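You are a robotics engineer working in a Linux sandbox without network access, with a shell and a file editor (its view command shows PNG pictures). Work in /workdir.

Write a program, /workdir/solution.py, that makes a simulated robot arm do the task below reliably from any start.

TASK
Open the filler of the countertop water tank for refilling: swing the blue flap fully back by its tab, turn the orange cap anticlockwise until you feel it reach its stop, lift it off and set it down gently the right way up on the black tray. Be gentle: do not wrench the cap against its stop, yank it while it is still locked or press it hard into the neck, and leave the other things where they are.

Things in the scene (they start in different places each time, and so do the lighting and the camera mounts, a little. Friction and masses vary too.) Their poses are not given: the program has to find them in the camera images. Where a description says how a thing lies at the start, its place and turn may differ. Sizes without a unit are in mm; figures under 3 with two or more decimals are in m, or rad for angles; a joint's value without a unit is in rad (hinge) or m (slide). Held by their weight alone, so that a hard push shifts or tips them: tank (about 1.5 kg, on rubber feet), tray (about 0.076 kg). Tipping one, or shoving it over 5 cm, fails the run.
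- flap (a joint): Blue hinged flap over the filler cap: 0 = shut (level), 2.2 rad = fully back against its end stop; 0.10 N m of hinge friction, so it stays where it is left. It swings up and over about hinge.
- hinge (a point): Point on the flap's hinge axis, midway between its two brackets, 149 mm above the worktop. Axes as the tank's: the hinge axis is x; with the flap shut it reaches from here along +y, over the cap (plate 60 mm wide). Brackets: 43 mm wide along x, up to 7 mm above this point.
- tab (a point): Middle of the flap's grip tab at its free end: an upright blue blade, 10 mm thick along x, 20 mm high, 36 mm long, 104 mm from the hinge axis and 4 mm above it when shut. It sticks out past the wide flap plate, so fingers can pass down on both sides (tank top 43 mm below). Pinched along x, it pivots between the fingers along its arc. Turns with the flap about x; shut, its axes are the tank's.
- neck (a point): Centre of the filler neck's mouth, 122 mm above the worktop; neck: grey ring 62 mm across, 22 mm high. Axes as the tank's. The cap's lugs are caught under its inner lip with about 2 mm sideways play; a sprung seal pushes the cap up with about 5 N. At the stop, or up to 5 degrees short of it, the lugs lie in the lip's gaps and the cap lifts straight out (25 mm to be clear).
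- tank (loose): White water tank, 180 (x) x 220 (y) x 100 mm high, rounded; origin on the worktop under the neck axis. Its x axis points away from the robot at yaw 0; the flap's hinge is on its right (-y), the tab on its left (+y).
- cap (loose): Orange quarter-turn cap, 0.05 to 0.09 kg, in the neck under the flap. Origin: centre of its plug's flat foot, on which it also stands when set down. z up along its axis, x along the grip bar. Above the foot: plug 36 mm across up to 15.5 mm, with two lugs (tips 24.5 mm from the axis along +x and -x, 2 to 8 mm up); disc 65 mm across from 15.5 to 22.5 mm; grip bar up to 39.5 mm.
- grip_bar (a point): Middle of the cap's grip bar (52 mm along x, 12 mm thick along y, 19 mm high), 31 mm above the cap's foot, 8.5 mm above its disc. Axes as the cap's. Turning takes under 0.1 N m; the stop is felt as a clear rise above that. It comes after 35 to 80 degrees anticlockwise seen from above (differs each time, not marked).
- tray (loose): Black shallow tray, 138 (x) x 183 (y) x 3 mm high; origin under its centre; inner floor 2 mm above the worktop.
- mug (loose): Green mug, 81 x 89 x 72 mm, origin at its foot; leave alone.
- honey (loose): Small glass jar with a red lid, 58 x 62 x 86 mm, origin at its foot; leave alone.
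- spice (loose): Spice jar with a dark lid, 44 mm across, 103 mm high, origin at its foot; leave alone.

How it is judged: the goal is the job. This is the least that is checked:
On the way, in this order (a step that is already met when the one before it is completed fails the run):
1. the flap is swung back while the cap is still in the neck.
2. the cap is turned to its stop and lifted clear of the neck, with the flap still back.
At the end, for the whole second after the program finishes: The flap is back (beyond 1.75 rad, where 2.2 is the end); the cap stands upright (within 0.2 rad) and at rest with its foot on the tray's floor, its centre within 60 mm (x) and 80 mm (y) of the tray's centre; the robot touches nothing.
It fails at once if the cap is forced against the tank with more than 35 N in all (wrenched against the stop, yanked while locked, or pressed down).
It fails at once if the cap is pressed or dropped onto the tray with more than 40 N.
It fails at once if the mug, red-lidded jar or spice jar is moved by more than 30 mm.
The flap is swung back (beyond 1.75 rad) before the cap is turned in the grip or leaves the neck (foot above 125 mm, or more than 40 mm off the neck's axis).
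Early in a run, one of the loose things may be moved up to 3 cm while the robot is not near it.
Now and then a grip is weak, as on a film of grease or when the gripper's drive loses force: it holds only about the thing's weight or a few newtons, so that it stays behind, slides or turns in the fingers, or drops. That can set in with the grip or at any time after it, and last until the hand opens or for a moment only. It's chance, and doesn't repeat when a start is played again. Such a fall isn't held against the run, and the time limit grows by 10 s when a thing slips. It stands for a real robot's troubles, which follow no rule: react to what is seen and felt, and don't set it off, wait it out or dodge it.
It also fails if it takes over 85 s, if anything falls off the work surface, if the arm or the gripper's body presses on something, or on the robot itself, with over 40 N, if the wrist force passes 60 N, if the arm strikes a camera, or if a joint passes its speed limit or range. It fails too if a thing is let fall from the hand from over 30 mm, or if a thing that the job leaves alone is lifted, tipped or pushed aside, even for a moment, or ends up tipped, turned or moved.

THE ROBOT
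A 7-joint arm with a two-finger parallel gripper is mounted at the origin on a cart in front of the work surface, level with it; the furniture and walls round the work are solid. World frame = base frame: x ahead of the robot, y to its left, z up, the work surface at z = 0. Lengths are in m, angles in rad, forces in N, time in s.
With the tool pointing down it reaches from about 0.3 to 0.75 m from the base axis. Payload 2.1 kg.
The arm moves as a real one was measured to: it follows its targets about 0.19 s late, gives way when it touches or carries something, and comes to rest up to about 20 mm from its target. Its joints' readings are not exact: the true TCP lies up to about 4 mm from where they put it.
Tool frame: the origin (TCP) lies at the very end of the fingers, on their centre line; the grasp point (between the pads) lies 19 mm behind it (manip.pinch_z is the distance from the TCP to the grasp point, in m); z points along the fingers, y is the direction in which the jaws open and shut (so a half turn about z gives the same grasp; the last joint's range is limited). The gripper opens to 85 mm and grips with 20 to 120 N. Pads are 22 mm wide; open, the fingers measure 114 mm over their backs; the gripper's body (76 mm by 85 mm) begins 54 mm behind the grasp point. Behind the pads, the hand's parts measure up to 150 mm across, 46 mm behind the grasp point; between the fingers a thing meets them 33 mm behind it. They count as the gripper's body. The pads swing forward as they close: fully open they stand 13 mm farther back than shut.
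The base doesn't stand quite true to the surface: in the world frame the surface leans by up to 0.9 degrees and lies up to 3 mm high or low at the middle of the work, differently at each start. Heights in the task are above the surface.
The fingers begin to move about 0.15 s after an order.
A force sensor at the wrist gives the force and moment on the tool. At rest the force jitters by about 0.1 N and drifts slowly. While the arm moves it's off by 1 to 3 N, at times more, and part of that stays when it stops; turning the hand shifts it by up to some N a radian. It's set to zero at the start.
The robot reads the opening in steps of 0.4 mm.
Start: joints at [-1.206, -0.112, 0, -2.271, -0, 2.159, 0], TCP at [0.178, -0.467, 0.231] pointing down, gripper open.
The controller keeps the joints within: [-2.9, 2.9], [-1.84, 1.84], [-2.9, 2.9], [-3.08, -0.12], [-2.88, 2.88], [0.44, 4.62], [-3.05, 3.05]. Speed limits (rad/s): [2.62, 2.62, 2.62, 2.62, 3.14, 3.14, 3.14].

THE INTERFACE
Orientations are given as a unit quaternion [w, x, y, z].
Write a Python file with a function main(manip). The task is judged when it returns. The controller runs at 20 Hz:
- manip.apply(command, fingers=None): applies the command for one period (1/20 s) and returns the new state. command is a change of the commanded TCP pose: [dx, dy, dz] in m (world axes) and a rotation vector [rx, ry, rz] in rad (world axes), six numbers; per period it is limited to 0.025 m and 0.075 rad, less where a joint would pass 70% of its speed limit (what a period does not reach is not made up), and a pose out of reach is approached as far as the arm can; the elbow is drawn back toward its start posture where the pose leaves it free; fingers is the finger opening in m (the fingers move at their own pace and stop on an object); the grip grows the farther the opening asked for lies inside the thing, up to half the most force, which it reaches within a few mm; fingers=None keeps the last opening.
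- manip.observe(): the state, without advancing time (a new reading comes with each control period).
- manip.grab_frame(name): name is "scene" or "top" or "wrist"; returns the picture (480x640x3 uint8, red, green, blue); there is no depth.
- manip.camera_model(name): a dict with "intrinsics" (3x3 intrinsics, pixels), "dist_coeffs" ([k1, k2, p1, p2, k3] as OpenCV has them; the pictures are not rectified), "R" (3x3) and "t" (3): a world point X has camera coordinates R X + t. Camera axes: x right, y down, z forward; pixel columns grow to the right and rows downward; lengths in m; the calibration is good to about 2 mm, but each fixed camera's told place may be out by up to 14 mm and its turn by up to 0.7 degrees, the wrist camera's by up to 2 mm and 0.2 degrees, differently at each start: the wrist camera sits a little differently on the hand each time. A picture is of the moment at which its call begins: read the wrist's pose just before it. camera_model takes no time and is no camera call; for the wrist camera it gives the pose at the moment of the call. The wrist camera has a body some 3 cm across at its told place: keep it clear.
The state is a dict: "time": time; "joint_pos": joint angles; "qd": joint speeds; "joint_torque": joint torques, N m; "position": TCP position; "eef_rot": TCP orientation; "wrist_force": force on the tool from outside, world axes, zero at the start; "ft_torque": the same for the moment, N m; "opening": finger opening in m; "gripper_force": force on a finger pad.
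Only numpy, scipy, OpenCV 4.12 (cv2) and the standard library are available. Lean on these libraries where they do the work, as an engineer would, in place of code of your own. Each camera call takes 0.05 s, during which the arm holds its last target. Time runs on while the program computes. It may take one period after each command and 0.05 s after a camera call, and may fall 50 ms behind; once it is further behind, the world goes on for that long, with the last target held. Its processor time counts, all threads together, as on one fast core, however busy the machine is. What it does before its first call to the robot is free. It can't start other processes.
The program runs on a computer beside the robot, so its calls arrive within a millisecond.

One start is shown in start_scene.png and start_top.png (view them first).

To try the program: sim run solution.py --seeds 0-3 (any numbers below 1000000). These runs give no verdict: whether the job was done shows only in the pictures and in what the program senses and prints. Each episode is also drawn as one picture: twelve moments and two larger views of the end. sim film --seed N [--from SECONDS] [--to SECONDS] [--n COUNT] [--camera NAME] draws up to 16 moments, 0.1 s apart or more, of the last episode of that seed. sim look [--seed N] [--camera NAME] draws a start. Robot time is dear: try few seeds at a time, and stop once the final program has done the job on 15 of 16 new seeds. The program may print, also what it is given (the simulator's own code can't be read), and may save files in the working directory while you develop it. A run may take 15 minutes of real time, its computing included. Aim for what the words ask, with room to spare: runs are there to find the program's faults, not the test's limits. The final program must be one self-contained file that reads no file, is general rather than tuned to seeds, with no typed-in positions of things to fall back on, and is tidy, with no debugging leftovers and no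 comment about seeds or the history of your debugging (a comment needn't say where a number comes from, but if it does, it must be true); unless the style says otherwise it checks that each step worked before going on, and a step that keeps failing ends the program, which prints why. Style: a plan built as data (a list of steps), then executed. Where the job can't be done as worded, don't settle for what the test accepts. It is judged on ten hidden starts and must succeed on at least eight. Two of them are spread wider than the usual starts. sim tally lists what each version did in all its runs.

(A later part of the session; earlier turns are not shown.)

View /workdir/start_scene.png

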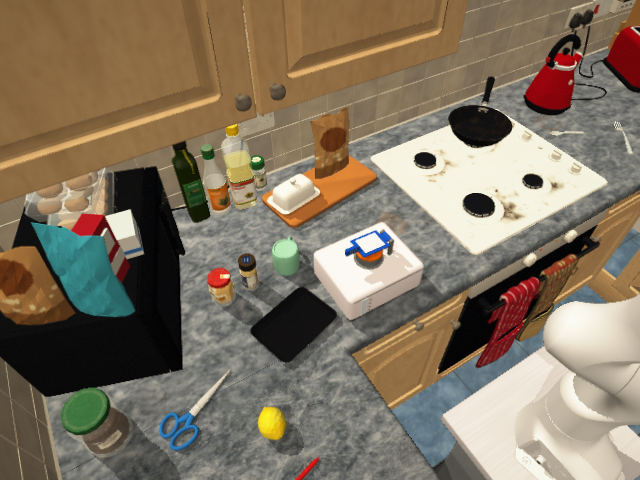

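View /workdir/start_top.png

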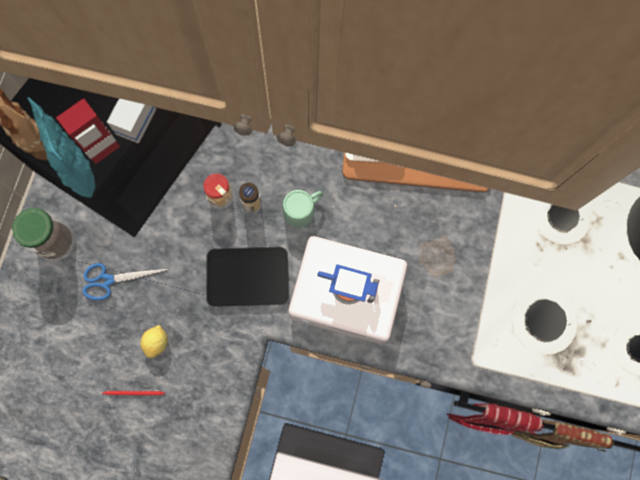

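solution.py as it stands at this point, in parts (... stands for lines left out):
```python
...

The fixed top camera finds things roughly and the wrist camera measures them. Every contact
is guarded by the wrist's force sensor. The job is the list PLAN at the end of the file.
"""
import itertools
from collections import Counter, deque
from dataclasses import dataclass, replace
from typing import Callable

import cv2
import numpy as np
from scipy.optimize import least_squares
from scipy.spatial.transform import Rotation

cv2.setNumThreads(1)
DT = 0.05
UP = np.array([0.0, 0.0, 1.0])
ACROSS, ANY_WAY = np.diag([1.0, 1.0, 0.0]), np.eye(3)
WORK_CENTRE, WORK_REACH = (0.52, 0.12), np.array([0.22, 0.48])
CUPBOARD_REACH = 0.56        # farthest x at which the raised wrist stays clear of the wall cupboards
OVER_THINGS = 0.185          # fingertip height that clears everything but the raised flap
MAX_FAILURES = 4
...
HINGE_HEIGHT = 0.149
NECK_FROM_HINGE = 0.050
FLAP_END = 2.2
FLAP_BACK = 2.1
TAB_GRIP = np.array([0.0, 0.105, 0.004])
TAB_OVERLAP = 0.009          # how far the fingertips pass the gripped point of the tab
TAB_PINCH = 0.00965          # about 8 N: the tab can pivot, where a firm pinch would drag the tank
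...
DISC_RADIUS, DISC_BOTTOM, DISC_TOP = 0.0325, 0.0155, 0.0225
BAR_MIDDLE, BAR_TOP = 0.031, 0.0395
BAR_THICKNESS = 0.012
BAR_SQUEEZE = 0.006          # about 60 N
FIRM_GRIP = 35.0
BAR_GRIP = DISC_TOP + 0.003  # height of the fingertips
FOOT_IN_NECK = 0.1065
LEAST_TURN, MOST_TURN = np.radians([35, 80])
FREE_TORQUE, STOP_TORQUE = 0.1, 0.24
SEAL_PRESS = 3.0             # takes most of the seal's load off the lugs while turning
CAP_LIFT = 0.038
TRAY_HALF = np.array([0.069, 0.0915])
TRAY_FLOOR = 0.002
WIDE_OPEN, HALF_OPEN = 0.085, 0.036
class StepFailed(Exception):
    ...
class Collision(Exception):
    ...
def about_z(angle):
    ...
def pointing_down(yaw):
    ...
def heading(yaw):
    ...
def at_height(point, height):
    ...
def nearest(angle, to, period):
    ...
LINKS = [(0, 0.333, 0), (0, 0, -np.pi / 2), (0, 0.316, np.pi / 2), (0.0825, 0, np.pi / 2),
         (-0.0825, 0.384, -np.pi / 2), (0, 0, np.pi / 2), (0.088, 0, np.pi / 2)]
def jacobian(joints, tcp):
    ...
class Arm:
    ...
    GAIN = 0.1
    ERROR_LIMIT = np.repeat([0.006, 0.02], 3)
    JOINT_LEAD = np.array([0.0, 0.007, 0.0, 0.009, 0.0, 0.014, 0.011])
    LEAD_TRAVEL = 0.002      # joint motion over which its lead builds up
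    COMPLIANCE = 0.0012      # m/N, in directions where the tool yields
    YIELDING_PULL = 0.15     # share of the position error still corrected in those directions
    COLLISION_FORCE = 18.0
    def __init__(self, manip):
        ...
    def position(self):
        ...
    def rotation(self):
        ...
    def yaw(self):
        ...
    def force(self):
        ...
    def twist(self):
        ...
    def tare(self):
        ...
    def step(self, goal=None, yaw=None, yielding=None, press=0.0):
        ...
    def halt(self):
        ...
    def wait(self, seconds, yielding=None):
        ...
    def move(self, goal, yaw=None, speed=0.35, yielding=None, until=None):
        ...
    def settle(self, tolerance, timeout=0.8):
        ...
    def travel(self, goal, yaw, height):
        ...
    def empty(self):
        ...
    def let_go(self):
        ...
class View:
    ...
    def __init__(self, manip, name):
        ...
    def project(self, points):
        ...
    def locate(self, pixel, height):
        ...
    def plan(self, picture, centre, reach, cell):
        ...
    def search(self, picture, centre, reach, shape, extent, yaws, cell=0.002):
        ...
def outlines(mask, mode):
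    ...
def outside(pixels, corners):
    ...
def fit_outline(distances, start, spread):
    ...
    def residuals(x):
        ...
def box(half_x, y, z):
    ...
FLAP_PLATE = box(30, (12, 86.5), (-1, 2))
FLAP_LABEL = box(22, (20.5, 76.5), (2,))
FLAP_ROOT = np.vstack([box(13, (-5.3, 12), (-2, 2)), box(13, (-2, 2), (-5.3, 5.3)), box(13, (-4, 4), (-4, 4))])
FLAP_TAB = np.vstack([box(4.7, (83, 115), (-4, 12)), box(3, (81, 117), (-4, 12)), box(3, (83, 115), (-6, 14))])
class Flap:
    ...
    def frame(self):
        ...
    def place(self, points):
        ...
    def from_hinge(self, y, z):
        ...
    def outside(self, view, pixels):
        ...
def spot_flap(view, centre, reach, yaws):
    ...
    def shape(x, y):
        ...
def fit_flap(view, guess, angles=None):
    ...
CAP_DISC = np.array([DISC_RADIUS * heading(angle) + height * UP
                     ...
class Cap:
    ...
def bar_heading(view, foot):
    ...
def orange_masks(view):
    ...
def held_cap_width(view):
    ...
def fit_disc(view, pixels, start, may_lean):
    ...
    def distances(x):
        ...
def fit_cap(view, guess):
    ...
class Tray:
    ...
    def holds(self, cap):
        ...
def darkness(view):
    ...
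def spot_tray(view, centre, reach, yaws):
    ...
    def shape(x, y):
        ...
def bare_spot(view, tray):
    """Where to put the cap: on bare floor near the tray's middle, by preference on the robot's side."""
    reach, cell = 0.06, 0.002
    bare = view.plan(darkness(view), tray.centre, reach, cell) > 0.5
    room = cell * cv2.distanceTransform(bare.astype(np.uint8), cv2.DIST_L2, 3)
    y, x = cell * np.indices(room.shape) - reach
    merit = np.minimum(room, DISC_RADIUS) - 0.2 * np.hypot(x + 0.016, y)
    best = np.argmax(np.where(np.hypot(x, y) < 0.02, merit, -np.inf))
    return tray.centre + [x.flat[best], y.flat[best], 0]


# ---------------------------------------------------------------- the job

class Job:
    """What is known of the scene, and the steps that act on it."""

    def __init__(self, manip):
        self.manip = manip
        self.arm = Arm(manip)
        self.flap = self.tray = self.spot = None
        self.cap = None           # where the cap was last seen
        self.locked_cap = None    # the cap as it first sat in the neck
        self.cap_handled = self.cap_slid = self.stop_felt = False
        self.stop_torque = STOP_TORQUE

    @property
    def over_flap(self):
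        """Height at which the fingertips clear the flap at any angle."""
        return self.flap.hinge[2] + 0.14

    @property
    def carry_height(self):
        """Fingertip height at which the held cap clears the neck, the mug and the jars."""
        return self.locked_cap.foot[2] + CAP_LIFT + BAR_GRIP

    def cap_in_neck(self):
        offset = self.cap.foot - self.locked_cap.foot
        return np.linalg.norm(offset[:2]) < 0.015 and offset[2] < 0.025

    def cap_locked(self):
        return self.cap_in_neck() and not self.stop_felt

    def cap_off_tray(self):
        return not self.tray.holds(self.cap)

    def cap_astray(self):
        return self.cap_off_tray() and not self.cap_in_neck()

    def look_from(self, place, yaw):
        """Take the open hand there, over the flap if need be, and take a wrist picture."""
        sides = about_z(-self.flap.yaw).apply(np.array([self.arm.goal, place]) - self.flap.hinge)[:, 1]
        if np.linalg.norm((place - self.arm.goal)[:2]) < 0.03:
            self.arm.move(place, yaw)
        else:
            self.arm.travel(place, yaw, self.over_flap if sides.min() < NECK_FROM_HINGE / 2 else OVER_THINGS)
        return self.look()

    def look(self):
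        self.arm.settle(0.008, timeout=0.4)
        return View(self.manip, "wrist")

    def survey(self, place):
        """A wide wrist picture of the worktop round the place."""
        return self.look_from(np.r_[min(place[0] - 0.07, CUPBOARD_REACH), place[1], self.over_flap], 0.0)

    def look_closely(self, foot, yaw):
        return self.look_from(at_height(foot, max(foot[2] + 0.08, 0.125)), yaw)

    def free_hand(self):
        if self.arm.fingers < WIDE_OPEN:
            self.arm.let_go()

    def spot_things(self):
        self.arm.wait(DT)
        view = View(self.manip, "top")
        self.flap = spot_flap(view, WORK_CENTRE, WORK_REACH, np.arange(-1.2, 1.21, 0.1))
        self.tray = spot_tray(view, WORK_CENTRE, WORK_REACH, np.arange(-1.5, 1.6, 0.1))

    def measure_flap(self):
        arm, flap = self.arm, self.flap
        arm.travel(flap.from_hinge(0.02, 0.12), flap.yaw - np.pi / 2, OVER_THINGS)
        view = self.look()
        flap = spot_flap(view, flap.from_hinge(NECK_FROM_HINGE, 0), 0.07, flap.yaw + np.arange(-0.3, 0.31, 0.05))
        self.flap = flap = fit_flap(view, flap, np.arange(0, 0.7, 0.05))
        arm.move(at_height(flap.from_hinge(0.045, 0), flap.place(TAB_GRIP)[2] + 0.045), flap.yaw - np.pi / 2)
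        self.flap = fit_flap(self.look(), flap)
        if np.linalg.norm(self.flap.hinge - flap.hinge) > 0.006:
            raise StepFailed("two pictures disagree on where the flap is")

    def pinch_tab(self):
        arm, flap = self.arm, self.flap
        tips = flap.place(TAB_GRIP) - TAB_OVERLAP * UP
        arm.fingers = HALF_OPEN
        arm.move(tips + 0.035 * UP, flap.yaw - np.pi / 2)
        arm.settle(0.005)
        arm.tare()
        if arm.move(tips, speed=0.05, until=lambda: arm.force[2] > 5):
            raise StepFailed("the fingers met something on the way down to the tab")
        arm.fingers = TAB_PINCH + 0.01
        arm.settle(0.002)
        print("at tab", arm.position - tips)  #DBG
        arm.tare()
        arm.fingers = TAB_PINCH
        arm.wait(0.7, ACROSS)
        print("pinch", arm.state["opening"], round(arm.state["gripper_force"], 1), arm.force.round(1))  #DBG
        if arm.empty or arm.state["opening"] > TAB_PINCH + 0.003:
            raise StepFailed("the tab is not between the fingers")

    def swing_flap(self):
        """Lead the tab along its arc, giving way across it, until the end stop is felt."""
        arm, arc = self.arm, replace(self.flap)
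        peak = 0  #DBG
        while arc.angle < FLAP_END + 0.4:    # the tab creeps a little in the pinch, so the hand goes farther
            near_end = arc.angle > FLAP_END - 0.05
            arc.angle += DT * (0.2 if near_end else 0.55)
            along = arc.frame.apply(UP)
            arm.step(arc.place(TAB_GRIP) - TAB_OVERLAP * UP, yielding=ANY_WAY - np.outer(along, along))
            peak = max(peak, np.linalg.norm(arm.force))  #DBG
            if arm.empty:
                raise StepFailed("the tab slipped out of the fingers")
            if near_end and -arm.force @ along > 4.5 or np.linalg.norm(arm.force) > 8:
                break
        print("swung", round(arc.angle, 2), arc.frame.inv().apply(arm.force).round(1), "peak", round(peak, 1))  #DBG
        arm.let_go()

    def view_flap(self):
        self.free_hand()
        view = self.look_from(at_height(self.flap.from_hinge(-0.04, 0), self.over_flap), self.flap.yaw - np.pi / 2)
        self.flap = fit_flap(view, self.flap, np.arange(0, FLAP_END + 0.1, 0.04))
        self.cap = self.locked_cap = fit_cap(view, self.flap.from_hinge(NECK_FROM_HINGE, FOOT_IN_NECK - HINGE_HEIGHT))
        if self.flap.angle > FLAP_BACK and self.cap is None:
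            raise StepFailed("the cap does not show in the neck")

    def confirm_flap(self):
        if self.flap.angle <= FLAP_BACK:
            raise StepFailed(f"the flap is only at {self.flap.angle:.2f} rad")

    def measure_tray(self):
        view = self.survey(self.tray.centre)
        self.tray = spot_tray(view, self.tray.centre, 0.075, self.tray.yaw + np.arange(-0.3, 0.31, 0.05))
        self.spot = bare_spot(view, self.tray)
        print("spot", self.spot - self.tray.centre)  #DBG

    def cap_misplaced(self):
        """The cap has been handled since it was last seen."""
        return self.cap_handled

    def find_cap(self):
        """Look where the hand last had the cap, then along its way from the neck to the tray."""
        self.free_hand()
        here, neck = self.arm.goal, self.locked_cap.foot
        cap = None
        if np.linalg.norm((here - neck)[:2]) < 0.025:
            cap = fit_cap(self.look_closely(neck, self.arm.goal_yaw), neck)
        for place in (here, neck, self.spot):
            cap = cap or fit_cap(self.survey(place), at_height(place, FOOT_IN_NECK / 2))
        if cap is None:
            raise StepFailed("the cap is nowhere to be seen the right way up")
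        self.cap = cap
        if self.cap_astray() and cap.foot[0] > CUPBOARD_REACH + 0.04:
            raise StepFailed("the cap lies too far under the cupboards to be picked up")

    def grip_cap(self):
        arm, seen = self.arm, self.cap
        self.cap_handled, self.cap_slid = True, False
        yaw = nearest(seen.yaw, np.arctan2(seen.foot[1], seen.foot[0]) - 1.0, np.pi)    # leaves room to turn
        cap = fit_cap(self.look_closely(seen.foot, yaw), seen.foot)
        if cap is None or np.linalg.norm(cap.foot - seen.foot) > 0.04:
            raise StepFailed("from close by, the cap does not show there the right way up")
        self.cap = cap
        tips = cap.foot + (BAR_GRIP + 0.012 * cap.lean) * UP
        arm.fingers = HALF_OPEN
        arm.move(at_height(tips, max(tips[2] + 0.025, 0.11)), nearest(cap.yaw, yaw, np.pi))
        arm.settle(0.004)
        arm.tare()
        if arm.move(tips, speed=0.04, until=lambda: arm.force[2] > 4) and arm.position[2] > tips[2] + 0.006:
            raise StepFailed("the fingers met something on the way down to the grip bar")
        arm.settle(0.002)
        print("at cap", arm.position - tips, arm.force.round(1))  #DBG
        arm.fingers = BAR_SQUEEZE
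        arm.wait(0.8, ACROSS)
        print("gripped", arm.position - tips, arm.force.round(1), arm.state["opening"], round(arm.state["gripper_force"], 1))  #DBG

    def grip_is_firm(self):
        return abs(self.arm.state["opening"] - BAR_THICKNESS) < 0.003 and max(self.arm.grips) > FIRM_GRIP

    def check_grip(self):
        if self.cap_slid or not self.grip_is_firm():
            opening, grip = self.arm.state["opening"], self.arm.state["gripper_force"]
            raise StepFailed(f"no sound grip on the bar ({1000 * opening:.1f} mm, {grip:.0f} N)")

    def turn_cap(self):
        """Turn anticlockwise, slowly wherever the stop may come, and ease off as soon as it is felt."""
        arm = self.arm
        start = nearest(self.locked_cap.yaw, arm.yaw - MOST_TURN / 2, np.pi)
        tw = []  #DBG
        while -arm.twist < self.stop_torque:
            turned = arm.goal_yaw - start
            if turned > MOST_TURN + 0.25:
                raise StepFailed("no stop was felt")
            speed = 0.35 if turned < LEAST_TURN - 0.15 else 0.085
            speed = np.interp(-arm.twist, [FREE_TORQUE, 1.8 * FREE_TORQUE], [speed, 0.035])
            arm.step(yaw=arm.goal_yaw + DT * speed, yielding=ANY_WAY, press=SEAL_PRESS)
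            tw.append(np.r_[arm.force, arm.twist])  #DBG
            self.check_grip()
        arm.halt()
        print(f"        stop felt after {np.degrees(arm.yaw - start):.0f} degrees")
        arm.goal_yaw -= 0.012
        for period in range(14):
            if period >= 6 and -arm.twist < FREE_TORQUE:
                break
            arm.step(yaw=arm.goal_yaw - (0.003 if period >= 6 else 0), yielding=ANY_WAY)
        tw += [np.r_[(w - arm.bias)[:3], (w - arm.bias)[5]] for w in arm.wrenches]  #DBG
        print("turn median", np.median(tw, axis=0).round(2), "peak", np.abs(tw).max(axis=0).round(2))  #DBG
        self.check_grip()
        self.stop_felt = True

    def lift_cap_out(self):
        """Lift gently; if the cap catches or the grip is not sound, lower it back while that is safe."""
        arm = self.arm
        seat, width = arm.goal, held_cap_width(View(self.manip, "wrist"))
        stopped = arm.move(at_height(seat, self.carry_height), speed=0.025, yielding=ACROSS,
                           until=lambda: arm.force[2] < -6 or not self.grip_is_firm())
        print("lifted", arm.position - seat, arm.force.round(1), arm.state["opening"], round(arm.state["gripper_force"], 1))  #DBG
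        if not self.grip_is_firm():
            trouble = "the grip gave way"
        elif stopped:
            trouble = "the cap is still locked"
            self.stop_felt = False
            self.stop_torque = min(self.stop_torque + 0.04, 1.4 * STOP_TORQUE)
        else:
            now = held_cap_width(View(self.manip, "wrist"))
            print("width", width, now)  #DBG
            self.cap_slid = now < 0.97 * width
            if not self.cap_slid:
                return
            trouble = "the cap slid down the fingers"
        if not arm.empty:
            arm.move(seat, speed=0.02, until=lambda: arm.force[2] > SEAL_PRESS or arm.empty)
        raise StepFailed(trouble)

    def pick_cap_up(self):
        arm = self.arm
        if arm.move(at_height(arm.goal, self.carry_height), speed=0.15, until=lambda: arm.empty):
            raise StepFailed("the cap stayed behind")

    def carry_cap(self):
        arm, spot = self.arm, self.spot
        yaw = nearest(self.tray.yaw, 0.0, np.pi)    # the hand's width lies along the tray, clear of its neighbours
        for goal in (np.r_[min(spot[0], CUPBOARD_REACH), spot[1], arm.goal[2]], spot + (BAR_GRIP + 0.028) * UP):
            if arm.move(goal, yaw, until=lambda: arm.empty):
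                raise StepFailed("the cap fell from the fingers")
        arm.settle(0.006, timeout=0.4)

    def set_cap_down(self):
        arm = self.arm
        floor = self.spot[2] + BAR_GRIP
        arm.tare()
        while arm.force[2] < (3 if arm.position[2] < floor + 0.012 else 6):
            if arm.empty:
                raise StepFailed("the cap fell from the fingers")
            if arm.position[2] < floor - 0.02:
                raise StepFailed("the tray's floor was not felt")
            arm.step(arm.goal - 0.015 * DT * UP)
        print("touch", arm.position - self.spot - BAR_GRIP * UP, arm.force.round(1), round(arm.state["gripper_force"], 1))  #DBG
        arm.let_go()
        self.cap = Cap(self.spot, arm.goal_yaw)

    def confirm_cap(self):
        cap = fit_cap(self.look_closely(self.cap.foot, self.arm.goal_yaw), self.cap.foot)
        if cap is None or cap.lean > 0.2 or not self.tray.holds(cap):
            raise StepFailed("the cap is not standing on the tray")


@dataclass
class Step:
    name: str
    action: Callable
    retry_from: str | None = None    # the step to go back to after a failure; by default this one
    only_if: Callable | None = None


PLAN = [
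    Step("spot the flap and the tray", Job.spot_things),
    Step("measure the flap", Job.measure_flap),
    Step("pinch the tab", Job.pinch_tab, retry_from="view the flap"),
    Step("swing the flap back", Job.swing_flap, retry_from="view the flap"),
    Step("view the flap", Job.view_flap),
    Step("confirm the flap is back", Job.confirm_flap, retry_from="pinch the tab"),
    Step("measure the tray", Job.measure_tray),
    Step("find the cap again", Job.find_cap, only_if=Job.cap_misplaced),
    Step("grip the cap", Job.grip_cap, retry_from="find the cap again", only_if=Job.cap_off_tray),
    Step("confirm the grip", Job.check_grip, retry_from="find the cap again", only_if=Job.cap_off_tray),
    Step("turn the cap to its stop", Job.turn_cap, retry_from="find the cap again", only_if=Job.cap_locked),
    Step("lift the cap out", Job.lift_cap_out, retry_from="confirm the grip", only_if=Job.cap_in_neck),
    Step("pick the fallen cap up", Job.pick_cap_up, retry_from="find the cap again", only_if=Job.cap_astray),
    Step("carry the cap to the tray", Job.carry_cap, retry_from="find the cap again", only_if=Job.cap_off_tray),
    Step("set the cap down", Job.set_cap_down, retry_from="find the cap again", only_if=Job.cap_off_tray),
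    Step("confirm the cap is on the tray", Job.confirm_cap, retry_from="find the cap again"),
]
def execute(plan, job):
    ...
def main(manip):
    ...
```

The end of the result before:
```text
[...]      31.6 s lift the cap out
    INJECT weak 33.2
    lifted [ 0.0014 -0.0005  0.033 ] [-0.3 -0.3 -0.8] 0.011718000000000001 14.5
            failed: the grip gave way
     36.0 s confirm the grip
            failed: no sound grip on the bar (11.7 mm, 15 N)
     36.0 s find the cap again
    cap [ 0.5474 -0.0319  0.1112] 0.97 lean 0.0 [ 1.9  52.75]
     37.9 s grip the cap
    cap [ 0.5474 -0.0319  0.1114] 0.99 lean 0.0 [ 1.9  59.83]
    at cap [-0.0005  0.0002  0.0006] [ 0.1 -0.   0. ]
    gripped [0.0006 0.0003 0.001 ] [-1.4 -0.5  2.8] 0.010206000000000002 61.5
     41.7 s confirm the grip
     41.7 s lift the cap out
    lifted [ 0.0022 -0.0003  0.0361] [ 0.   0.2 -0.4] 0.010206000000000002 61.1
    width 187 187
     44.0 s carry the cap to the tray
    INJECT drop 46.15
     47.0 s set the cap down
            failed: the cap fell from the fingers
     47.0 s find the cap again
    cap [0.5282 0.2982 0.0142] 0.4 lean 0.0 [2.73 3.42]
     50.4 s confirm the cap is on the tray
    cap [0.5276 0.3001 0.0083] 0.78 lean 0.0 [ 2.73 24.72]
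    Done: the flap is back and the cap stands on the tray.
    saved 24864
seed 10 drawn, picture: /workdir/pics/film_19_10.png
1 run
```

```bash
cd /workdir; python3 - <<'E'
s=open('solution.py').read()
def rep(a,b):
    global s
    assert s.count(a)==1,a
    s=s.replace(a,b)
rep('''            now = held_cap_width(View(self.manip, "wrist"))
            print("width", width, now)  #DBG
            self.cap_slid = now < 0.97 * width
''','''            self.cap_slid = held_cap_width(View(self.manip, "wrist")) < 0.97 * width
''')
rep('''            raise StepFailed(f"the flap is only at {self.flap.angle:.2f} rad")
''','''            raise StepFailed(f"the flap is only at {self.flap.angle:.2f} rad")
        print(f"        flap seen at {self.flap.angle:.2f} rad")
''')
rep('''            raise StepFailed("the cap is not standing on the tray")
''','''            raise StepFailed("the cap is not standing on the tray")
        print(f"        cap seen {1000 * np.linalg.norm((cap.foot - self.tray.centre)[:2]):.0f} mm from the middle")
''')
rep('''    def cap_misplaced(self):
        """The cap has been handled since it was last seen."""
        return self.cap_handled

''','')
rep('''    def cap_in_neck(self):''','''    def cap_disturbed(self):
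        return self.cap_handled

    def cap_in_neck(self):''')
rep("Job.cap_misplaced","Job.cap_disturbed")
rep("from typing import Callable\n","from typing import Callable, Optional\n")
rep("str | None","Optional[str]"); rep("Callable | None","Optional[Callable]")
open('sol_dbg.py','w').write(s)
open('solution.py','w').write(''.join(l for l in s.splitlines(True) if '#DBG' not in l))
E
cat solution.py | sed -n '1,220p'
```

```bash
cd /workdir; sed -n '355,800p' solution.py; awk 'length>120' solution.py
```

```text
"""Open the water tank's filler: swing the flap back, unlock the cap and set it on the tray.

The fixed top camera finds things roughly and the wrist camera measures them. Every contact
is guarded by the wrist's force sensor. The job is the list PLAN at the end of the file.
"""
import itertools
from collections import Counter, deque
from dataclasses import dataclass, replace
from typing import Callable, Optional

import cv2
import numpy as np
from scipy.optimize import least_squares
from scipy.spatial.transform import Rotation

cv2.setNumThreads(1)

DT = 0.05
UP = np.array([0.0, 0.0, 1.0])
ACROSS, ANY_WAY = np.diag([1.0, 1.0, 0.0]), np.eye(3)
WORK_CENTRE, WORK_REACH = (0.52, 0.12), np.array([0.22, 0.48])
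CUPBOARD_REACH = 0.56        # farthest x at which the raised wrist stays clear of the wall cupboards
OVER_THINGS = 0.185          # fingertip height that clears everything but the raised flap
MAX_FAILURES = 4

# Flap: lengths in its own frame, whose origin is the hinge point.
HINGE_HEIGHT = 0.149
NECK_FROM_HINGE = 0.050
FLAP_END = 2.2
FLAP_BACK = 2.1
TAB_GRIP = np.array([0.0, 0.105, 0.004])
TAB_OVERLAP = 0.009          # how far the fingertips pass the gripped point of the tab
TAB_PINCH = 0.00965          # about 8 N: the tab can pivot, where a firm pinch would drag the tank

# Cap: heights above its foot.
DISC_RADIUS, DISC_BOTTOM, DISC_TOP = 0.0325, 0.0155, 0.0225
BAR_MIDDLE, BAR_TOP = 0.031, 0.0395
BAR_THICKNESS = 0.012
BAR_SQUEEZE = 0.006          # about 60 N
FIRM_GRIP = 35.0
BAR_GRIP = DISC_TOP + 0.003  # height of the fingertips
FOOT_IN_NECK = 0.1065
LEAST_TURN, MOST_TURN = np.radians([35, 80])
FREE_TORQUE, STOP_TORQUE = 0.1, 0.24
SEAL_PRESS = 3.0             # takes most of the seal's load off the lugs while turning
CAP_LIFT = 0.038

TRAY_HALF = np.array([0.069, 0.0915])
TRAY_FLOOR = 0.002

WIDE_OPEN, HALF_OPEN = 0.085, 0.036


class StepFailed(Exception):
    """A step's check did not pass."""


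class Collision(Exception):
    """The hand ran into something on a move that should have been free."""


def about_z(angle):
    return Rotation.from_euler("z", angle)


def pointing_down(yaw):
    """Tool orientation with the fingers down and the tool's x axis at this heading."""
    return Rotation.from_euler("xz", [np.pi, yaw])


def heading(yaw):
    return np.array([np.cos(yaw), np.sin(yaw), 0.0])


def at_height(point, height):
    return np.r_[point[:2], height]


def nearest(angle, to, period):
    """The angle, shifted by whole periods to lie closest to another one."""
    return to + (angle - to + period / 2) % period - period / 2


# ---------------------------------------------------------------- motion

# Modified Denavit-Hartenberg rows (a, d, alpha) of the arm.
LINKS = [(0, 0.333, 0), (0, 0, -np.pi / 2), (0, 0.316, np.pi / 2), (0.0825, 0, np.pi / 2),
         (-0.0825, 0.384, -np.pi / 2), (0, 0, np.pi / 2), (0.088, 0, np.pi / 2)]


def jacobian(joints, tcp):
    origin, frame, origins, axes = np.zeros(3), np.eye(3), [], []
    turns = Rotation.from_euler("XZ", np.c_[[link[2] for link in LINKS], joints]).as_matrix()
    for (a, d, _), turn in zip(LINKS, turns):
        origin = origin + a * frame[:, 0]
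        frame = frame @ turn
        origin = origin + d * frame[:, 2]
        origins.append(origin)
        axes.append(frame[:, 2])
    return np.vstack([np.cross(axes, tcp - np.array(origins)).T, np.transpose(axes)])


class Arm:
    """Leads the downward-pointing tool along goals (position, yaw).

    The arm is soft and its joints stick, so the command is the goal plus an integrated
    error plus a lead for each joint in the direction in which it has to move.
    """

    GAIN = 0.1
    ERROR_LIMIT = np.repeat([0.006, 0.02], 3)
    JOINT_LEAD = np.array([0.0, 0.007, 0.0, 0.009, 0.0, 0.014, 0.011])
    LEAD_TRAVEL = 0.002      # joint motion over which its lead builds up
    COMPLIANCE = 0.0012      # m/N, in directions where the tool yields
    YIELDING_PULL = 0.15     # share of the position error still corrected in those directions
    COLLISION_FORCE = 18.0

    def __init__(self, manip):
        self.manip = manip
        self.state = manip.observe()
        self.goal, self.goal_yaw = self.position, 0.0
        self.goal_yaw = self.yaw
        self.sent = (self.position, self.rotation)
        self.trim, self.lead = np.zeros(6), np.zeros(7)
        self.past_goals = deque([np.r_[self.goal, self.goal_yaw]] * 7, maxlen=7)
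        self.wrenches = deque([np.zeros(6)], maxlen=6)
        self.grips = deque([0.0], maxlen=4)
        self.bias = np.zeros(6)
        self.fingers = WIDE_OPEN

    @property
    def position(self):
        return np.array(self.state["position"])

    @property
    def rotation(self):
        return Rotation.from_quat(np.roll(self.state["eef_rot"], -1))

    @property
    def yaw(self):
        x_axis = self.rotation.apply([1, 0, 0])
        return nearest(np.arctan2(x_axis[1], x_axis[0]), self.goal_yaw, 2 * np.pi)

    @property
    def force(self):
        return np.mean(list(self.wrenches)[-2:], axis=0)[:3] - self.bias[:3]

    @property
    def twist(self):
        """Moment on the tool about the vertical."""
        return self.wrenches[-1][5] - self.bias[5]

    def tare(self):
        self.bias = np.mean(self.wrenches, axis=0)

    def step(self, goal=None, yaw=None, yielding=None, press=0.0):
        """One control period.

        yielding projects onto the directions in which the tool gives way to forces;
        press is the downward force it keeps up if the vertical is one of them.
        """
        self.goal = self.goal if goal is None else np.array(goal)
        self.goal_yaw = self.goal_yaw if yaw is None else yaw
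        advance = np.r_[self.goal, self.goal_yaw] - self.past_goals[-1]
        self.past_goals.append(np.r_[self.goal, self.goal_yaw])

        # Trailing behind among the recent goals is the arm's normal lag, not an error.
        recent = np.array(self.past_goals)[:-2]
        due = np.clip(np.r_[self.position, self.yaw], recent.min(axis=0), recent.max(axis=0))
        error = np.r_[due[:3] - self.position, (pointing_down(due[3]) * self.rotation.inv()).as_rotvec()]
        if yielding is not None:
            give = self.COMPLIANCE * (self.force - press * UP)
            error[:3] += yielding @ (give - (1 - self.YIELDING_PULL) * error[:3])
        correction = self.GAIN * np.clip(error, -self.ERROR_LIMIT, self.ERROR_LIMIT)
        self.trim = np.clip(self.trim + correction, -4 * self.ERROR_LIMIT, 4 * self.ERROR_LIMIT)

        J = jacobian(self.state["joint_pos"], self.position)
        joint_motion = np.linalg.pinv(J) @ (np.r_[advance[:3], 0, 0, advance[3]] + correction)
        self.lead = np.clip(self.lead + joint_motion / self.LEAD_TRAVEL, -1, 1)
        offset = self.trim + J @ (self.lead * self.JOINT_LEAD)

        position = self.goal + offset[:3]
        rotation = Rotation.from_rotvec(offset[3:]) * pointing_down(self.goal_yaw)
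        shift, turn = position - self.sent[0], (rotation * self.sent[1].inv()).as_rotvec()
        share = 1 / max(1, np.linalg.norm(shift) / 0.024, np.linalg.norm(turn) / 0.072)
        self.state = self.manip.apply(share * np.r_[shift, turn], self.fingers)
        self.sent = (self.sent[0] + share * shift, Rotation.from_rotvec(share * turn) * self.sent[1])
        self.wrenches.append(np.r_[self.state["wrist_force"], self.state["ft_torque"]])
        self.grips.append(self.state["gripper_force"])

    def halt(self):
        """Make the present pose the goal, which also takes back what the command was ahead by."""
        self.goal, self.goal_yaw = self.position, self.yaw
        self.past_goals.extend([np.r_[self.goal, self.goal_yaw]] * self.past_goals.maxlen)
        self.lead[:] = 0

    def wait(self, seconds, yielding=None):
        for _ in range(round(seconds / DT)):
            self.step(yielding=yielding)

    def move(self, goal, yaw=None, speed=0.35, yielding=None, until=None):
        """Go straight to the goal. Returns True, halted, if until() came true on the way."""
        start, start_yaw = self.goal, self.goal_yaw
        turn = 0.0 if yaw is None else yaw - start_yaw
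        distance = np.linalg.norm(goal - start)
        seconds = max(np.pi / 2 * distance / speed, np.pi / 2 * abs(turn) / 1.3, 2.5 * np.sqrt(distance))
        for phase in np.linspace(0, np.pi, int(seconds / DT) + 2)[1:]:
            share = (1 - np.cos(phase)) / 2
            self.step(start + share * (goal - start), start_yaw + share * turn, yielding)
            if until and until():
                self.halt()
                return True
            if np.linalg.norm(self.force) > self.COLLISION_FORCE:
                self.halt()
                self.wait(0.5, ANY_WAY)
                raise Collision(f"the hand ran into something at {self.position.round(3)}")
        return False

    def settle(self, tolerance, timeout=0.8):
        self.wait(0.25)
```

```text
        return np.min([plate, root, tab], axis=0)


def spot_flap(view, centre, reach, yaws):
    """Rough pose of the flap while it lies over the cap."""
    middle = 0.05

    def shape(x, y):
        x, y = abs(x), y + middle
        plate = (x < 0.030) & (y > 0.012) & (y < 0.086)
        label = (x < 0.022) & (y > 0.020) & (y < 0.076)
        root, tab = (x < 0.013) & (abs(y - 0.004) < 0.009), (x < 0.006) & (abs(y - 0.1) < 0.017)
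        return np.where(plate & ~label | root | tab, 1, -1 * (x < 0.045))

    score, place, yaw = view.search(np.clip(view.blueness / 0.25, 0, 1), at_height(centre, HINGE_HEIGHT + 0.008),
                                    reach, shape, 0.072, yaws)
    if score < 0.35:
        raise StepFailed(f"no flap in the picture (contrast {score:.2f})")
    return Flap(at_height(place - about_z(yaw).apply([0, middle, 0]), HINGE_HEIGHT), yaw, 0.15)


def fit_flap(view, guess, angles=None):
    """Fit the flap's silhouette, starting from the guess or from the best of the given angles."""
    pixels = np.vstack(outlines(view.blueness > 0.12, cv2.RETR_LIST) + [np.empty((0, 2))])
    if angles is not None:
        guess = max((Flap(guess.hinge, guess.yaw, angle) for angle in angles),
                    key=lambda flap: np.exp(-np.abs(flap.outside(view, pixels[::3])) / 3).sum())
    pixels = pixels[np.abs(guess.outside(view, pixels)) < 18]
    if len(pixels) < 150:
        raise StepFailed("the flap is not where it was expected")
    pixels = pixels[::max(1, len(pixels) // 250)]
    x, misfit = fit_outline(lambda x: Flap(x[:3], *x[3:]).outside(view, pixels),
                            np.r_[guess.hinge, guess.yaw, guess.angle], np.array([0.003, 0.003, 0.001, 0.05, 0.2]))
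    if misfit > 1.5:
        raise StepFailed(f"the flap's outline does not fit ({misfit:.1f} px)")
    return Flap(x[:3], *x[3:])


CAP_DISC = np.array([DISC_RADIUS * heading(angle) + height * UP
                     for angle in np.linspace(0, 2 * np.pi, 36, endpoint=False)
                     for height in (DISC_BOTTOM + 0.0005, DISC_TOP - 0.0005)])


@dataclass
class Cap:
    foot: np.ndarray     # for a leaning cap: as far below its bar as an upright cap's foot
    yaw: float           # of the grip bar, up to a half turn
    lean: float = 0.0


def bar_heading(view, foot):
    """Heading at which the grip bar's two long edges show best, and how well they show."""
    cell, reach = 0.0005, 0.03
    plan = view.plan(np.log(view.image.sum(axis=2) + 10), foot + (BAR_TOP - 0.002) * UP, reach, cell)
    plan = cv2.GaussianBlur(plan, (0, 0), 1.0)
    middle = round(reach / cell)
    scores = []
    for degrees in range(180):
        turned = cv2.warpAffine(plan, cv2.getRotationMatrix2D((middle, middle), degrees, 1), plan.shape)
        strip = turned[:, middle - 38:middle + 39]
        edges = np.abs(np.clip(np.gradient(strip, axis=0), -0.04, 0.04).mean(axis=1))
        scores.append(np.sqrt(edges[middle - 16:middle - 6].max() * edges[middle + 7:middle + 17].max()))
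    scores = np.array(scores)
    peak = scores.argmax()
    around = np.arange(peak - 8, peak + 9)
    weights = np.maximum(scores[around % 180] - 0.8 * scores[peak], 0)
    return np.radians(np.average(around, weights=weights)), scores[peak] / np.median(scores)


def orange_masks(view):
    """Two masks of orange: one by hue that holds in shade, one by contrast that holds in glare."""
    red, green, blue = cv2.split(view.image)
    not_red = green - blue > 0.15 * (red - blue)
    return not_red & (view.blueness < -0.42), not_red & (red - blue > 125)


def held_cap_width(view):
    """Width in pixels of the cap in the hand, which shrinks if the cap slides down the fingers."""
    patches = outlines(np.logical_or(*orange_masks(view)), cv2.RETR_EXTERNAL)
    return np.ptp(max(patches, key=cv2.contourArea)[:, 0]) if patches else 0


def fit_disc(view, pixels, start, may_lean):
    """Fit the cap's disc to an outline. Returns (misfit, foot, lean)."""
    bar = BAR_MIDDLE * UP

    def distances(x):
        disc = Rotation.from_rotvec([x[3], x[4], 0]).apply(CAP_DISC - bar) + bar
        return outside(pixels, view.project(disc + x[:3]))

    x, misfit = fit_outline(distances, np.r_[start, 0, 0], np.repeat([0.05, 0.2 if may_lean else 0.001], [3, 2]))
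    return misfit, x[:3], np.hypot(*x[3:])


def fit_cap(view, guess):
    """Pose of the cap, or None if no orange patch at about the guessed range fits it with its bar up."""
    disc_area = cv2.contourArea(cv2.convexHull(view.project(guess + CAP_DISC).astype(np.float32)))
    patches = [pixels for mask in orange_masks(view) for pixels in outlines(mask, cv2.RETR_EXTERNAL)
               if 0.3 < cv2.contourArea(pixels) / disc_area < 3]
    starts = [view.locate(pixels.mean(axis=0), guess[2] + DISC_TOP) - DISC_TOP * UP for pixels in patches]
    for may_lean in (False, True):
        fits = [fit_disc(view, pixels, start, may_lean) for pixels, start in zip(patches, starts)]
        for misfit, foot, lean in sorted(fits, key=lambda fit: fit[0]):
            if misfit < (1.6 if may_lean else 1.25) and lean < 0.45 and -0.02 < foot[2] < HINGE_HEIGHT:
                yaw, clarity = bar_heading(view, foot)
                if clarity > 2:
                    return Cap(foot, yaw, lean)
    return None


@dataclass
class Tray:
    centre: np.ndarray
    yaw: float

    def holds(self, cap):
        offset = about_z(-self.yaw).apply(cap.foot - self.centre)
        return np.all(np.abs(offset[:2]) < TRAY_HALF - 0.028) and offset[2] < 0.025


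def darkness(view):
    """1 where the picture is black for its exposure, falling to 0 for shadows and anything lighter."""
    brightness = view.image.max(axis=2)
    return np.clip((0.6 - brightness / float(np.median(brightness[::4, ::4]))) / 0.2, 0, 1)


def spot_tray(view, centre, reach, yaws):
    """The dark rectangle of the tray's size that has a lighter surround."""
    def shape(x, y):
        beyond = np.maximum(abs(x) - TRAY_HALF[0], abs(y) - TRAY_HALF[1])
        return np.where(beyond < 0, 1 * (beyond > -0.025), -1 * (beyond < 0.016))

    score, place, yaw = view.search(darkness(view), at_height(centre, TRAY_FLOOR), reach, shape, 0.135, yaws, 0.003)
    if score < 0.5:
        raise StepFailed(f"no tray in the picture (contrast {score:.2f})")
    return Tray(place, yaw)


def bare_spot(view, tray):
    """Where to put the cap: on bare floor near the tray's middle, by preference on the robot's side."""
    reach, cell = 0.06, 0.002
    bare = view.plan(darkness(view), tray.centre, reach, cell) > 0.5
    room = cell * cv2.distanceTransform(bare.astype(np.uint8), cv2.DIST_L2, 3)
    y, x = cell * np.indices(room.shape) - reach
    merit = np.minimum(room, DISC_RADIUS) - 0.2 * np.hypot(x + 0.016, y)
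    best = np.argmax(np.where(np.hypot(x, y) < 0.02, merit, -np.inf))
    return tray.centre + [x.flat[best], y.flat[best], 0]


# ---------------------------------------------------------------- the job

class Job:
    """What is known of the scene, and the steps that act on it."""

    def __init__(self, manip):
        self.manip = manip
        self.arm = Arm(manip)
        self.flap = self.tray = self.spot = None
        self.cap = None           # where the cap was last seen
        self.locked_cap = None    # the cap as it first sat in the neck
        self.cap_handled = self.cap_slid = self.stop_felt = False
        self.stop_torque = STOP_TORQUE

    @property
    def over_flap(self):
        """Height at which the fingertips clear the flap at any angle."""
        return self.flap.hinge[2] + 0.14

    @property
    def carry_height(self):
        """Fingertip height at which the held cap clears the neck, the mug and the jars."""
        return self.locked_cap.foot[2] + CAP_LIFT + BAR_GRIP

    def cap_disturbed(self):
        return self.cap_handled

    def cap_in_neck(self):
        offset = self.cap.foot - self.locked_cap.foot
        return np.linalg.norm(offset[:2]) < 0.015 and offset[2] < 0.025

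    def cap_locked(self):
        return self.cap_in_neck() and not self.stop_felt

    def cap_off_tray(self):
        return not self.tray.holds(self.cap)

    def cap_astray(self):
        return self.cap_off_tray() and not self.cap_in_neck()

    def look_from(self, place, yaw):
        """Take the open hand there, over the flap if need be, and take a wrist picture."""
        sides = about_z(-self.flap.yaw).apply(np.array([self.arm.goal, place]) - self.flap.hinge)[:, 1]
        if np.linalg.norm((place - self.arm.goal)[:2]) < 0.03:
            self.arm.move(place, yaw)
        else:
            self.arm.travel(place, yaw, self.over_flap if sides.min() < NECK_FROM_HINGE / 2 else OVER_THINGS)
        return self.look()

    def look(self):
        self.arm.settle(0.008, timeout=0.4)
        return View(self.manip, "wrist")

    def survey(self, place):
        """A wide wrist picture of the worktop round the place."""
        return self.look_from(np.r_[min(place[0] - 0.07, CUPBOARD_REACH), place[1], self.over_flap], 0.0)

    def look_closely(self, foot, yaw):
        return self.look_from(at_height(foot, max(foot[2] + 0.08, 0.125)), yaw)

    def free_hand(self):
        if self.arm.fingers < WIDE_OPEN:
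            self.arm.let_go()

    def spot_things(self):
        self.arm.wait(DT)
        view = View(self.manip, "top")
        self.flap = spot_flap(view, WORK_CENTRE, WORK_REACH, np.arange(-1.2, 1.21, 0.1))
        self.tray = spot_tray(view, WORK_CENTRE, WORK_REACH, np.arange(-1.5, 1.6, 0.1))

    def measure_flap(self):
        arm, flap = self.arm, self.flap
        arm.travel(flap.from_hinge(0.02, 0.12), flap.yaw - np.pi / 2, OVER_THINGS)
        view = self.look()
        flap = spot_flap(view, flap.from_hinge(NECK_FROM_HINGE, 0), 0.07, flap.yaw + np.arange(-0.3, 0.31, 0.05))
        self.flap = flap = fit_flap(view, flap, np.arange(0, 0.7, 0.05))
        arm.move(at_height(flap.from_hinge(0.045, 0), flap.place(TAB_GRIP)[2] + 0.045), flap.yaw - np.pi / 2)
        self.flap = fit_flap(self.look(), flap)
        if np.linalg.norm(self.flap.hinge - flap.hinge) > 0.006:
            raise StepFailed("two pictures disagree on where the flap is")

    def pinch_tab(self):
        arm, flap = self.arm, self.flap
        tips = flap.place(TAB_GRIP) - TAB_OVERLAP * UP
        arm.fingers = HALF_OPEN
        arm.move(tips + 0.035 * UP, flap.yaw - np.pi / 2)
        arm.settle(0.005)
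        arm.tare()
        if arm.move(tips, speed=0.05, until=lambda: arm.force[2] > 5):
            raise StepFailed("the fingers met something on the way down to the tab")
        arm.fingers = TAB_PINCH + 0.01
        arm.settle(0.002)
        arm.tare()
        arm.fingers = TAB_PINCH
        arm.wait(0.7, ACROSS)
        if arm.empty or arm.state["opening"] > TAB_PINCH + 0.003:
            raise StepFailed("the tab is not between the fingers")

    def swing_flap(self):
        """Lead the tab along its arc, giving way across it, until the end stop is felt."""
        arm, arc = self.arm, replace(self.flap)
        while arc.angle < FLAP_END + 0.4:    # the tab creeps a little in the pinch, so the hand goes farther
            near_end = arc.angle > FLAP_END - 0.05
            arc.angle += DT * (0.2 if near_end else 0.55)
            along = arc.frame.apply(UP)
            arm.step(arc.place(TAB_GRIP) - TAB_OVERLAP * UP, yielding=ANY_WAY - np.outer(along, along))
            if arm.empty:
                raise StepFailed("the tab slipped out of the fingers")
            if near_end and -arm.force @ along > 4.5 or np.linalg.norm(arm.force) > 8:
                break
        arm.let_go()

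    def view_flap(self):
        self.free_hand()
        view = self.look_from(at_height(self.flap.from_hinge(-0.04, 0), self.over_flap), self.flap.yaw - np.pi / 2)
        self.flap = fit_flap(view, self.flap, np.arange(0, FLAP_END + 0.1, 0.04))
        self.cap = self.locked_cap = fit_cap(view, self.flap.from_hinge(NECK_FROM_HINGE, FOOT_IN_NECK - HINGE_HEIGHT))
        if self.flap.angle > FLAP_BACK and self.cap is None:
            raise StepFailed("the cap does not show in the neck")

    def confirm_flap(self):
        if self.flap.angle <= FLAP_BACK:
            raise StepFailed(f"the flap is only at {self.flap.angle:.2f} rad")
        print(f"        flap seen at {self.flap.angle:.2f} rad")

    def measure_tray(self):
        view = self.survey(self.tray.centre)
        self.tray = spot_tray(view, self.tray.centre, 0.075, self.tray.yaw + np.arange(-0.3, 0.31, 0.05))
        self.spot = bare_spot(view, self.tray)

    def find_cap(self):
        """Look where the hand last had the cap, then along its way from the neck to the tray."""
        self.free_hand()
        here, neck = self.arm.goal, self.locked_cap.foot
        cap = None
        if np.linalg.norm((here - neck)[:2]) < 0.025:
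            cap = fit_cap(self.look_closely(neck, self.arm.goal_yaw), neck)
        for place in (here, neck, self.spot):
            cap = cap or fit_cap(self.survey(place), at_height(place, FOOT_IN_NECK / 2))
        if cap is None:
            raise StepFailed("the cap is nowhere to be seen the right way up")
        self.cap = cap
        if self.cap_astray() and cap.foot[0] > CUPBOARD_REACH + 0.04:
            raise StepFailed("the cap lies too far under the cupboards to be picked up")

    def grip_cap(self):
        arm, seen = self.arm, self.cap
        self.cap_handled, self.cap_slid = True, False
        yaw = nearest(seen.yaw, np.arctan2(seen.foot[1], seen.foot[0]) - 1.0, np.pi)    # leaves room to turn
        cap = fit_cap(self.look_closely(seen.foot, yaw), seen.foot)
        if cap is None or np.linalg.norm(cap.foot - seen.foot) > 0.04:
            raise StepFailed("from close by, the cap does not show there the right way up")
        self.cap = cap
        tips = cap.foot + (BAR_GRIP + 0.012 * cap.lean) * UP
        arm.fingers = HALF_OPEN
        arm.move(at_height(tips, max(tips[2] + 0.025, 0.11)), nearest(cap.yaw, yaw, np.pi))
        arm.settle(0.004)
        arm.tare()
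        if arm.move(tips, speed=0.04, until=lambda: arm.force[2] > 4) and arm.position[2] > tips[2] + 0.006:
            raise StepFailed("the fingers met something on the way down to the grip bar")
        arm.settle(0.002)
        arm.fingers = BAR_SQUEEZE
        arm.wait(0.8, ACROSS)

    def grip_is_firm(self):
        return abs(self.arm.state["opening"] - BAR_THICKNESS) < 0.003 and max(self.arm.grips) > FIRM_GRIP

    def check_grip(self):
        if self.cap_slid or not self.grip_is_firm():
            opening, grip = self.arm.state["opening"], self.arm.state["gripper_force"]
            raise StepFailed(f"no sound grip on the bar ({1000 * opening:.1f} mm, {grip:.0f} N)")

    def turn_cap(self):
        """Turn anticlockwise, slowly wherever the stop may come, and ease off as soon as it is felt."""
        arm = self.arm
        start = nearest(self.locked_cap.yaw, arm.yaw - MOST_TURN / 2, np.pi)
        while -arm.twist < self.stop_torque:
            turned = arm.goal_yaw - start
            if turned > MOST_TURN + 0.25:
                raise StepFailed("no stop was felt")
            speed = 0.35 if turned < LEAST_TURN - 0.15 else 0.085
            speed = np.interp(-arm.twist, [FREE_TORQUE, 1.8 * FREE_TORQUE], [speed, 0.035])
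            arm.step(yaw=arm.goal_yaw + DT * speed, yielding=ANY_WAY, press=SEAL_PRESS)
            self.check_grip()
        arm.halt()
        print(f"        stop felt after {np.degrees(arm.yaw - start):.0f} degrees")
        arm.goal_yaw -= 0.012
        for period in range(14):
            if period >= 6 and -arm.twist < FREE_TORQUE:
                break
            arm.step(yaw=arm.goal_yaw - (0.003 if period >= 6 else 0), yielding=ANY_WAY)
        self.check_grip()
        self.stop_felt = True

    def lift_cap_out(self):
        """Lift gently; if the cap catches or the grip is not sound, lower it back while that is safe."""
        arm = self.arm
        seat, width = arm.goal, held_cap_width(View(self.manip, "wrist"))
        stopped = arm.move(at_height(seat, self.carry_height), speed=0.025, yielding=ACROSS,
                           until=lambda: arm.force[2] < -6 or not self.grip_is_firm())
        if not self.grip_is_firm():
            trouble = "the grip gave way"
        elif stopped:
            trouble = "the cap is still locked"
            self.stop_felt = False
            self.stop_torque = min(self.stop_torque + 0.04, 1.4 * STOP_TORQUE)
        else:
            self.cap_slid = held_cap_width(View(self.manip, "wrist")) < 0.97 * width
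            if not self.cap_slid:
                return
            trouble = "the cap slid down the fingers"
        if not arm.empty:
            arm.move(seat, speed=0.02, until=lambda: arm.force[2] > SEAL_PRESS or arm.empty)
        raise StepFailed(trouble)

    def pick_cap_up(self):
        arm = self.arm
        if arm.move(at_height(arm.goal, self.carry_height), speed=0.15, until=lambda: arm.empty):
            raise StepFailed("the cap stayed behind")

    def carry_cap(self):
        arm, spot = self.arm, self.spot
        yaw = nearest(self.tray.yaw, 0.0, np.pi)    # the hand's width lies along the tray, clear of its neighbours
        for goal in (np.r_[min(spot[0], CUPBOARD_REACH), spot[1], arm.goal[2]], spot + (BAR_GRIP + 0.028) * UP):
            if arm.move(goal, yaw, until=lambda: arm.empty):
                raise StepFailed("the cap fell from the fingers")
        arm.settle(0.006, timeout=0.4)

    def set_cap_down(self):
        arm = self.arm
        floor = self.spot[2] + BAR_GRIP
        arm.tare()
        while arm.force[2] < (3 if arm.position[2] < floor + 0.012 else 6):
            if arm.empty:
                raise StepFailed("the cap fell from the fingers")
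            if arm.position[2] < floor - 0.02:
                raise StepFailed("the tray's floor was not felt")
            arm.step(arm.goal - 0.015 * DT * UP)
        arm.let_go()
        self.cap = Cap(self.spot, arm.goal_yaw)

    def confirm_cap(self):
        cap = fit_cap(self.look_closely(self.cap.foot, self.arm.goal_yaw), self.cap.foot)
        if cap is None or cap.lean > 0.2 or not self.tray.holds(cap):
            raise StepFailed("the cap is not standing on the tray")
        print(f"        cap seen {1000 * np.linalg.norm((cap.foot - self.tray.centre)[:2]):.0f} mm from the middle")


@dataclass
class Step:
    name: str
    action: Callable
    retry_from: Optional[str] = None    # the step to go back to after a failure; by default this one
    only_if: Optional[Callable] = None


PLAN = [
    Step("spot the flap and the tray", Job.spot_things),
    Step("measure the flap", Job.measure_flap),
    Step("pinch the tab", Job.pinch_tab, retry_from="view the flap"),
    Step("swing the flap back", Job.swing_flap, retry_from="view the flap"),
    Step("view the flap", Job.view_flap),
    Step("confirm the flap is back", Job.confirm_flap, retry_from="pinch the tab"),
    Step("measure the tray", Job.measure_tray),
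    Step("find the cap again", Job.find_cap, only_if=Job.cap_disturbed),
    Step("grip the cap", Job.grip_cap, retry_from="find the cap again", only_if=Job.cap_off_tray),
    Step("confirm the grip", Job.check_grip, retry_from="find the cap again", only_if=Job.cap_off_tray),
    Step("turn the cap to its stop", Job.turn_cap, retry_from="find the cap again", only_if=Job.cap_locked),
    Step("lift the cap out", Job.lift_cap_out, retry_from="confirm the grip", only_if=Job.cap_in_neck),
    Step("pick the fallen cap up", Job.pick_cap_up, retry_from="find the cap again", only_if=Job.cap_astray),
    Step("carry the cap to the tray", Job.carry_cap, retry_from="find the cap again", only_if=Job.cap_off_tray),
    Step("set the cap down", Job.set_cap_down, retry_from="find the cap again", only_if=Job.cap_off_tray),
    Step("confirm the cap is on the tray", Job.confirm_cap, retry_from="find the cap again"),
]


def execute(plan, job):
    """Run the steps in order, going back after a failure. Returns the closing message."""
    names = [step.name for step in plan]
    failures = Counter()
    index = 0
    while index < len(plan):
        step = plan[index]
        index += 1
        if step.only_if and not step.only_if(job):
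            continue
        print(f"{job.arm.state['time']:5.1f} s {step.name}")
        try:
            step.action(job)
        except StepFailed as failure:
            print(f"        failed: {failure}")
            failures[step.name] += 1
            if failures[step.name] == MAX_FAILURES:
                job.free_hand()
                return f"Gave up: '{step.name}' failed {MAX_FAILURES} times, last because {failure}."
            index = names.index(step.retry_from or step.name)
    return "Done: the flap is back and the cap stands on the tray."
```

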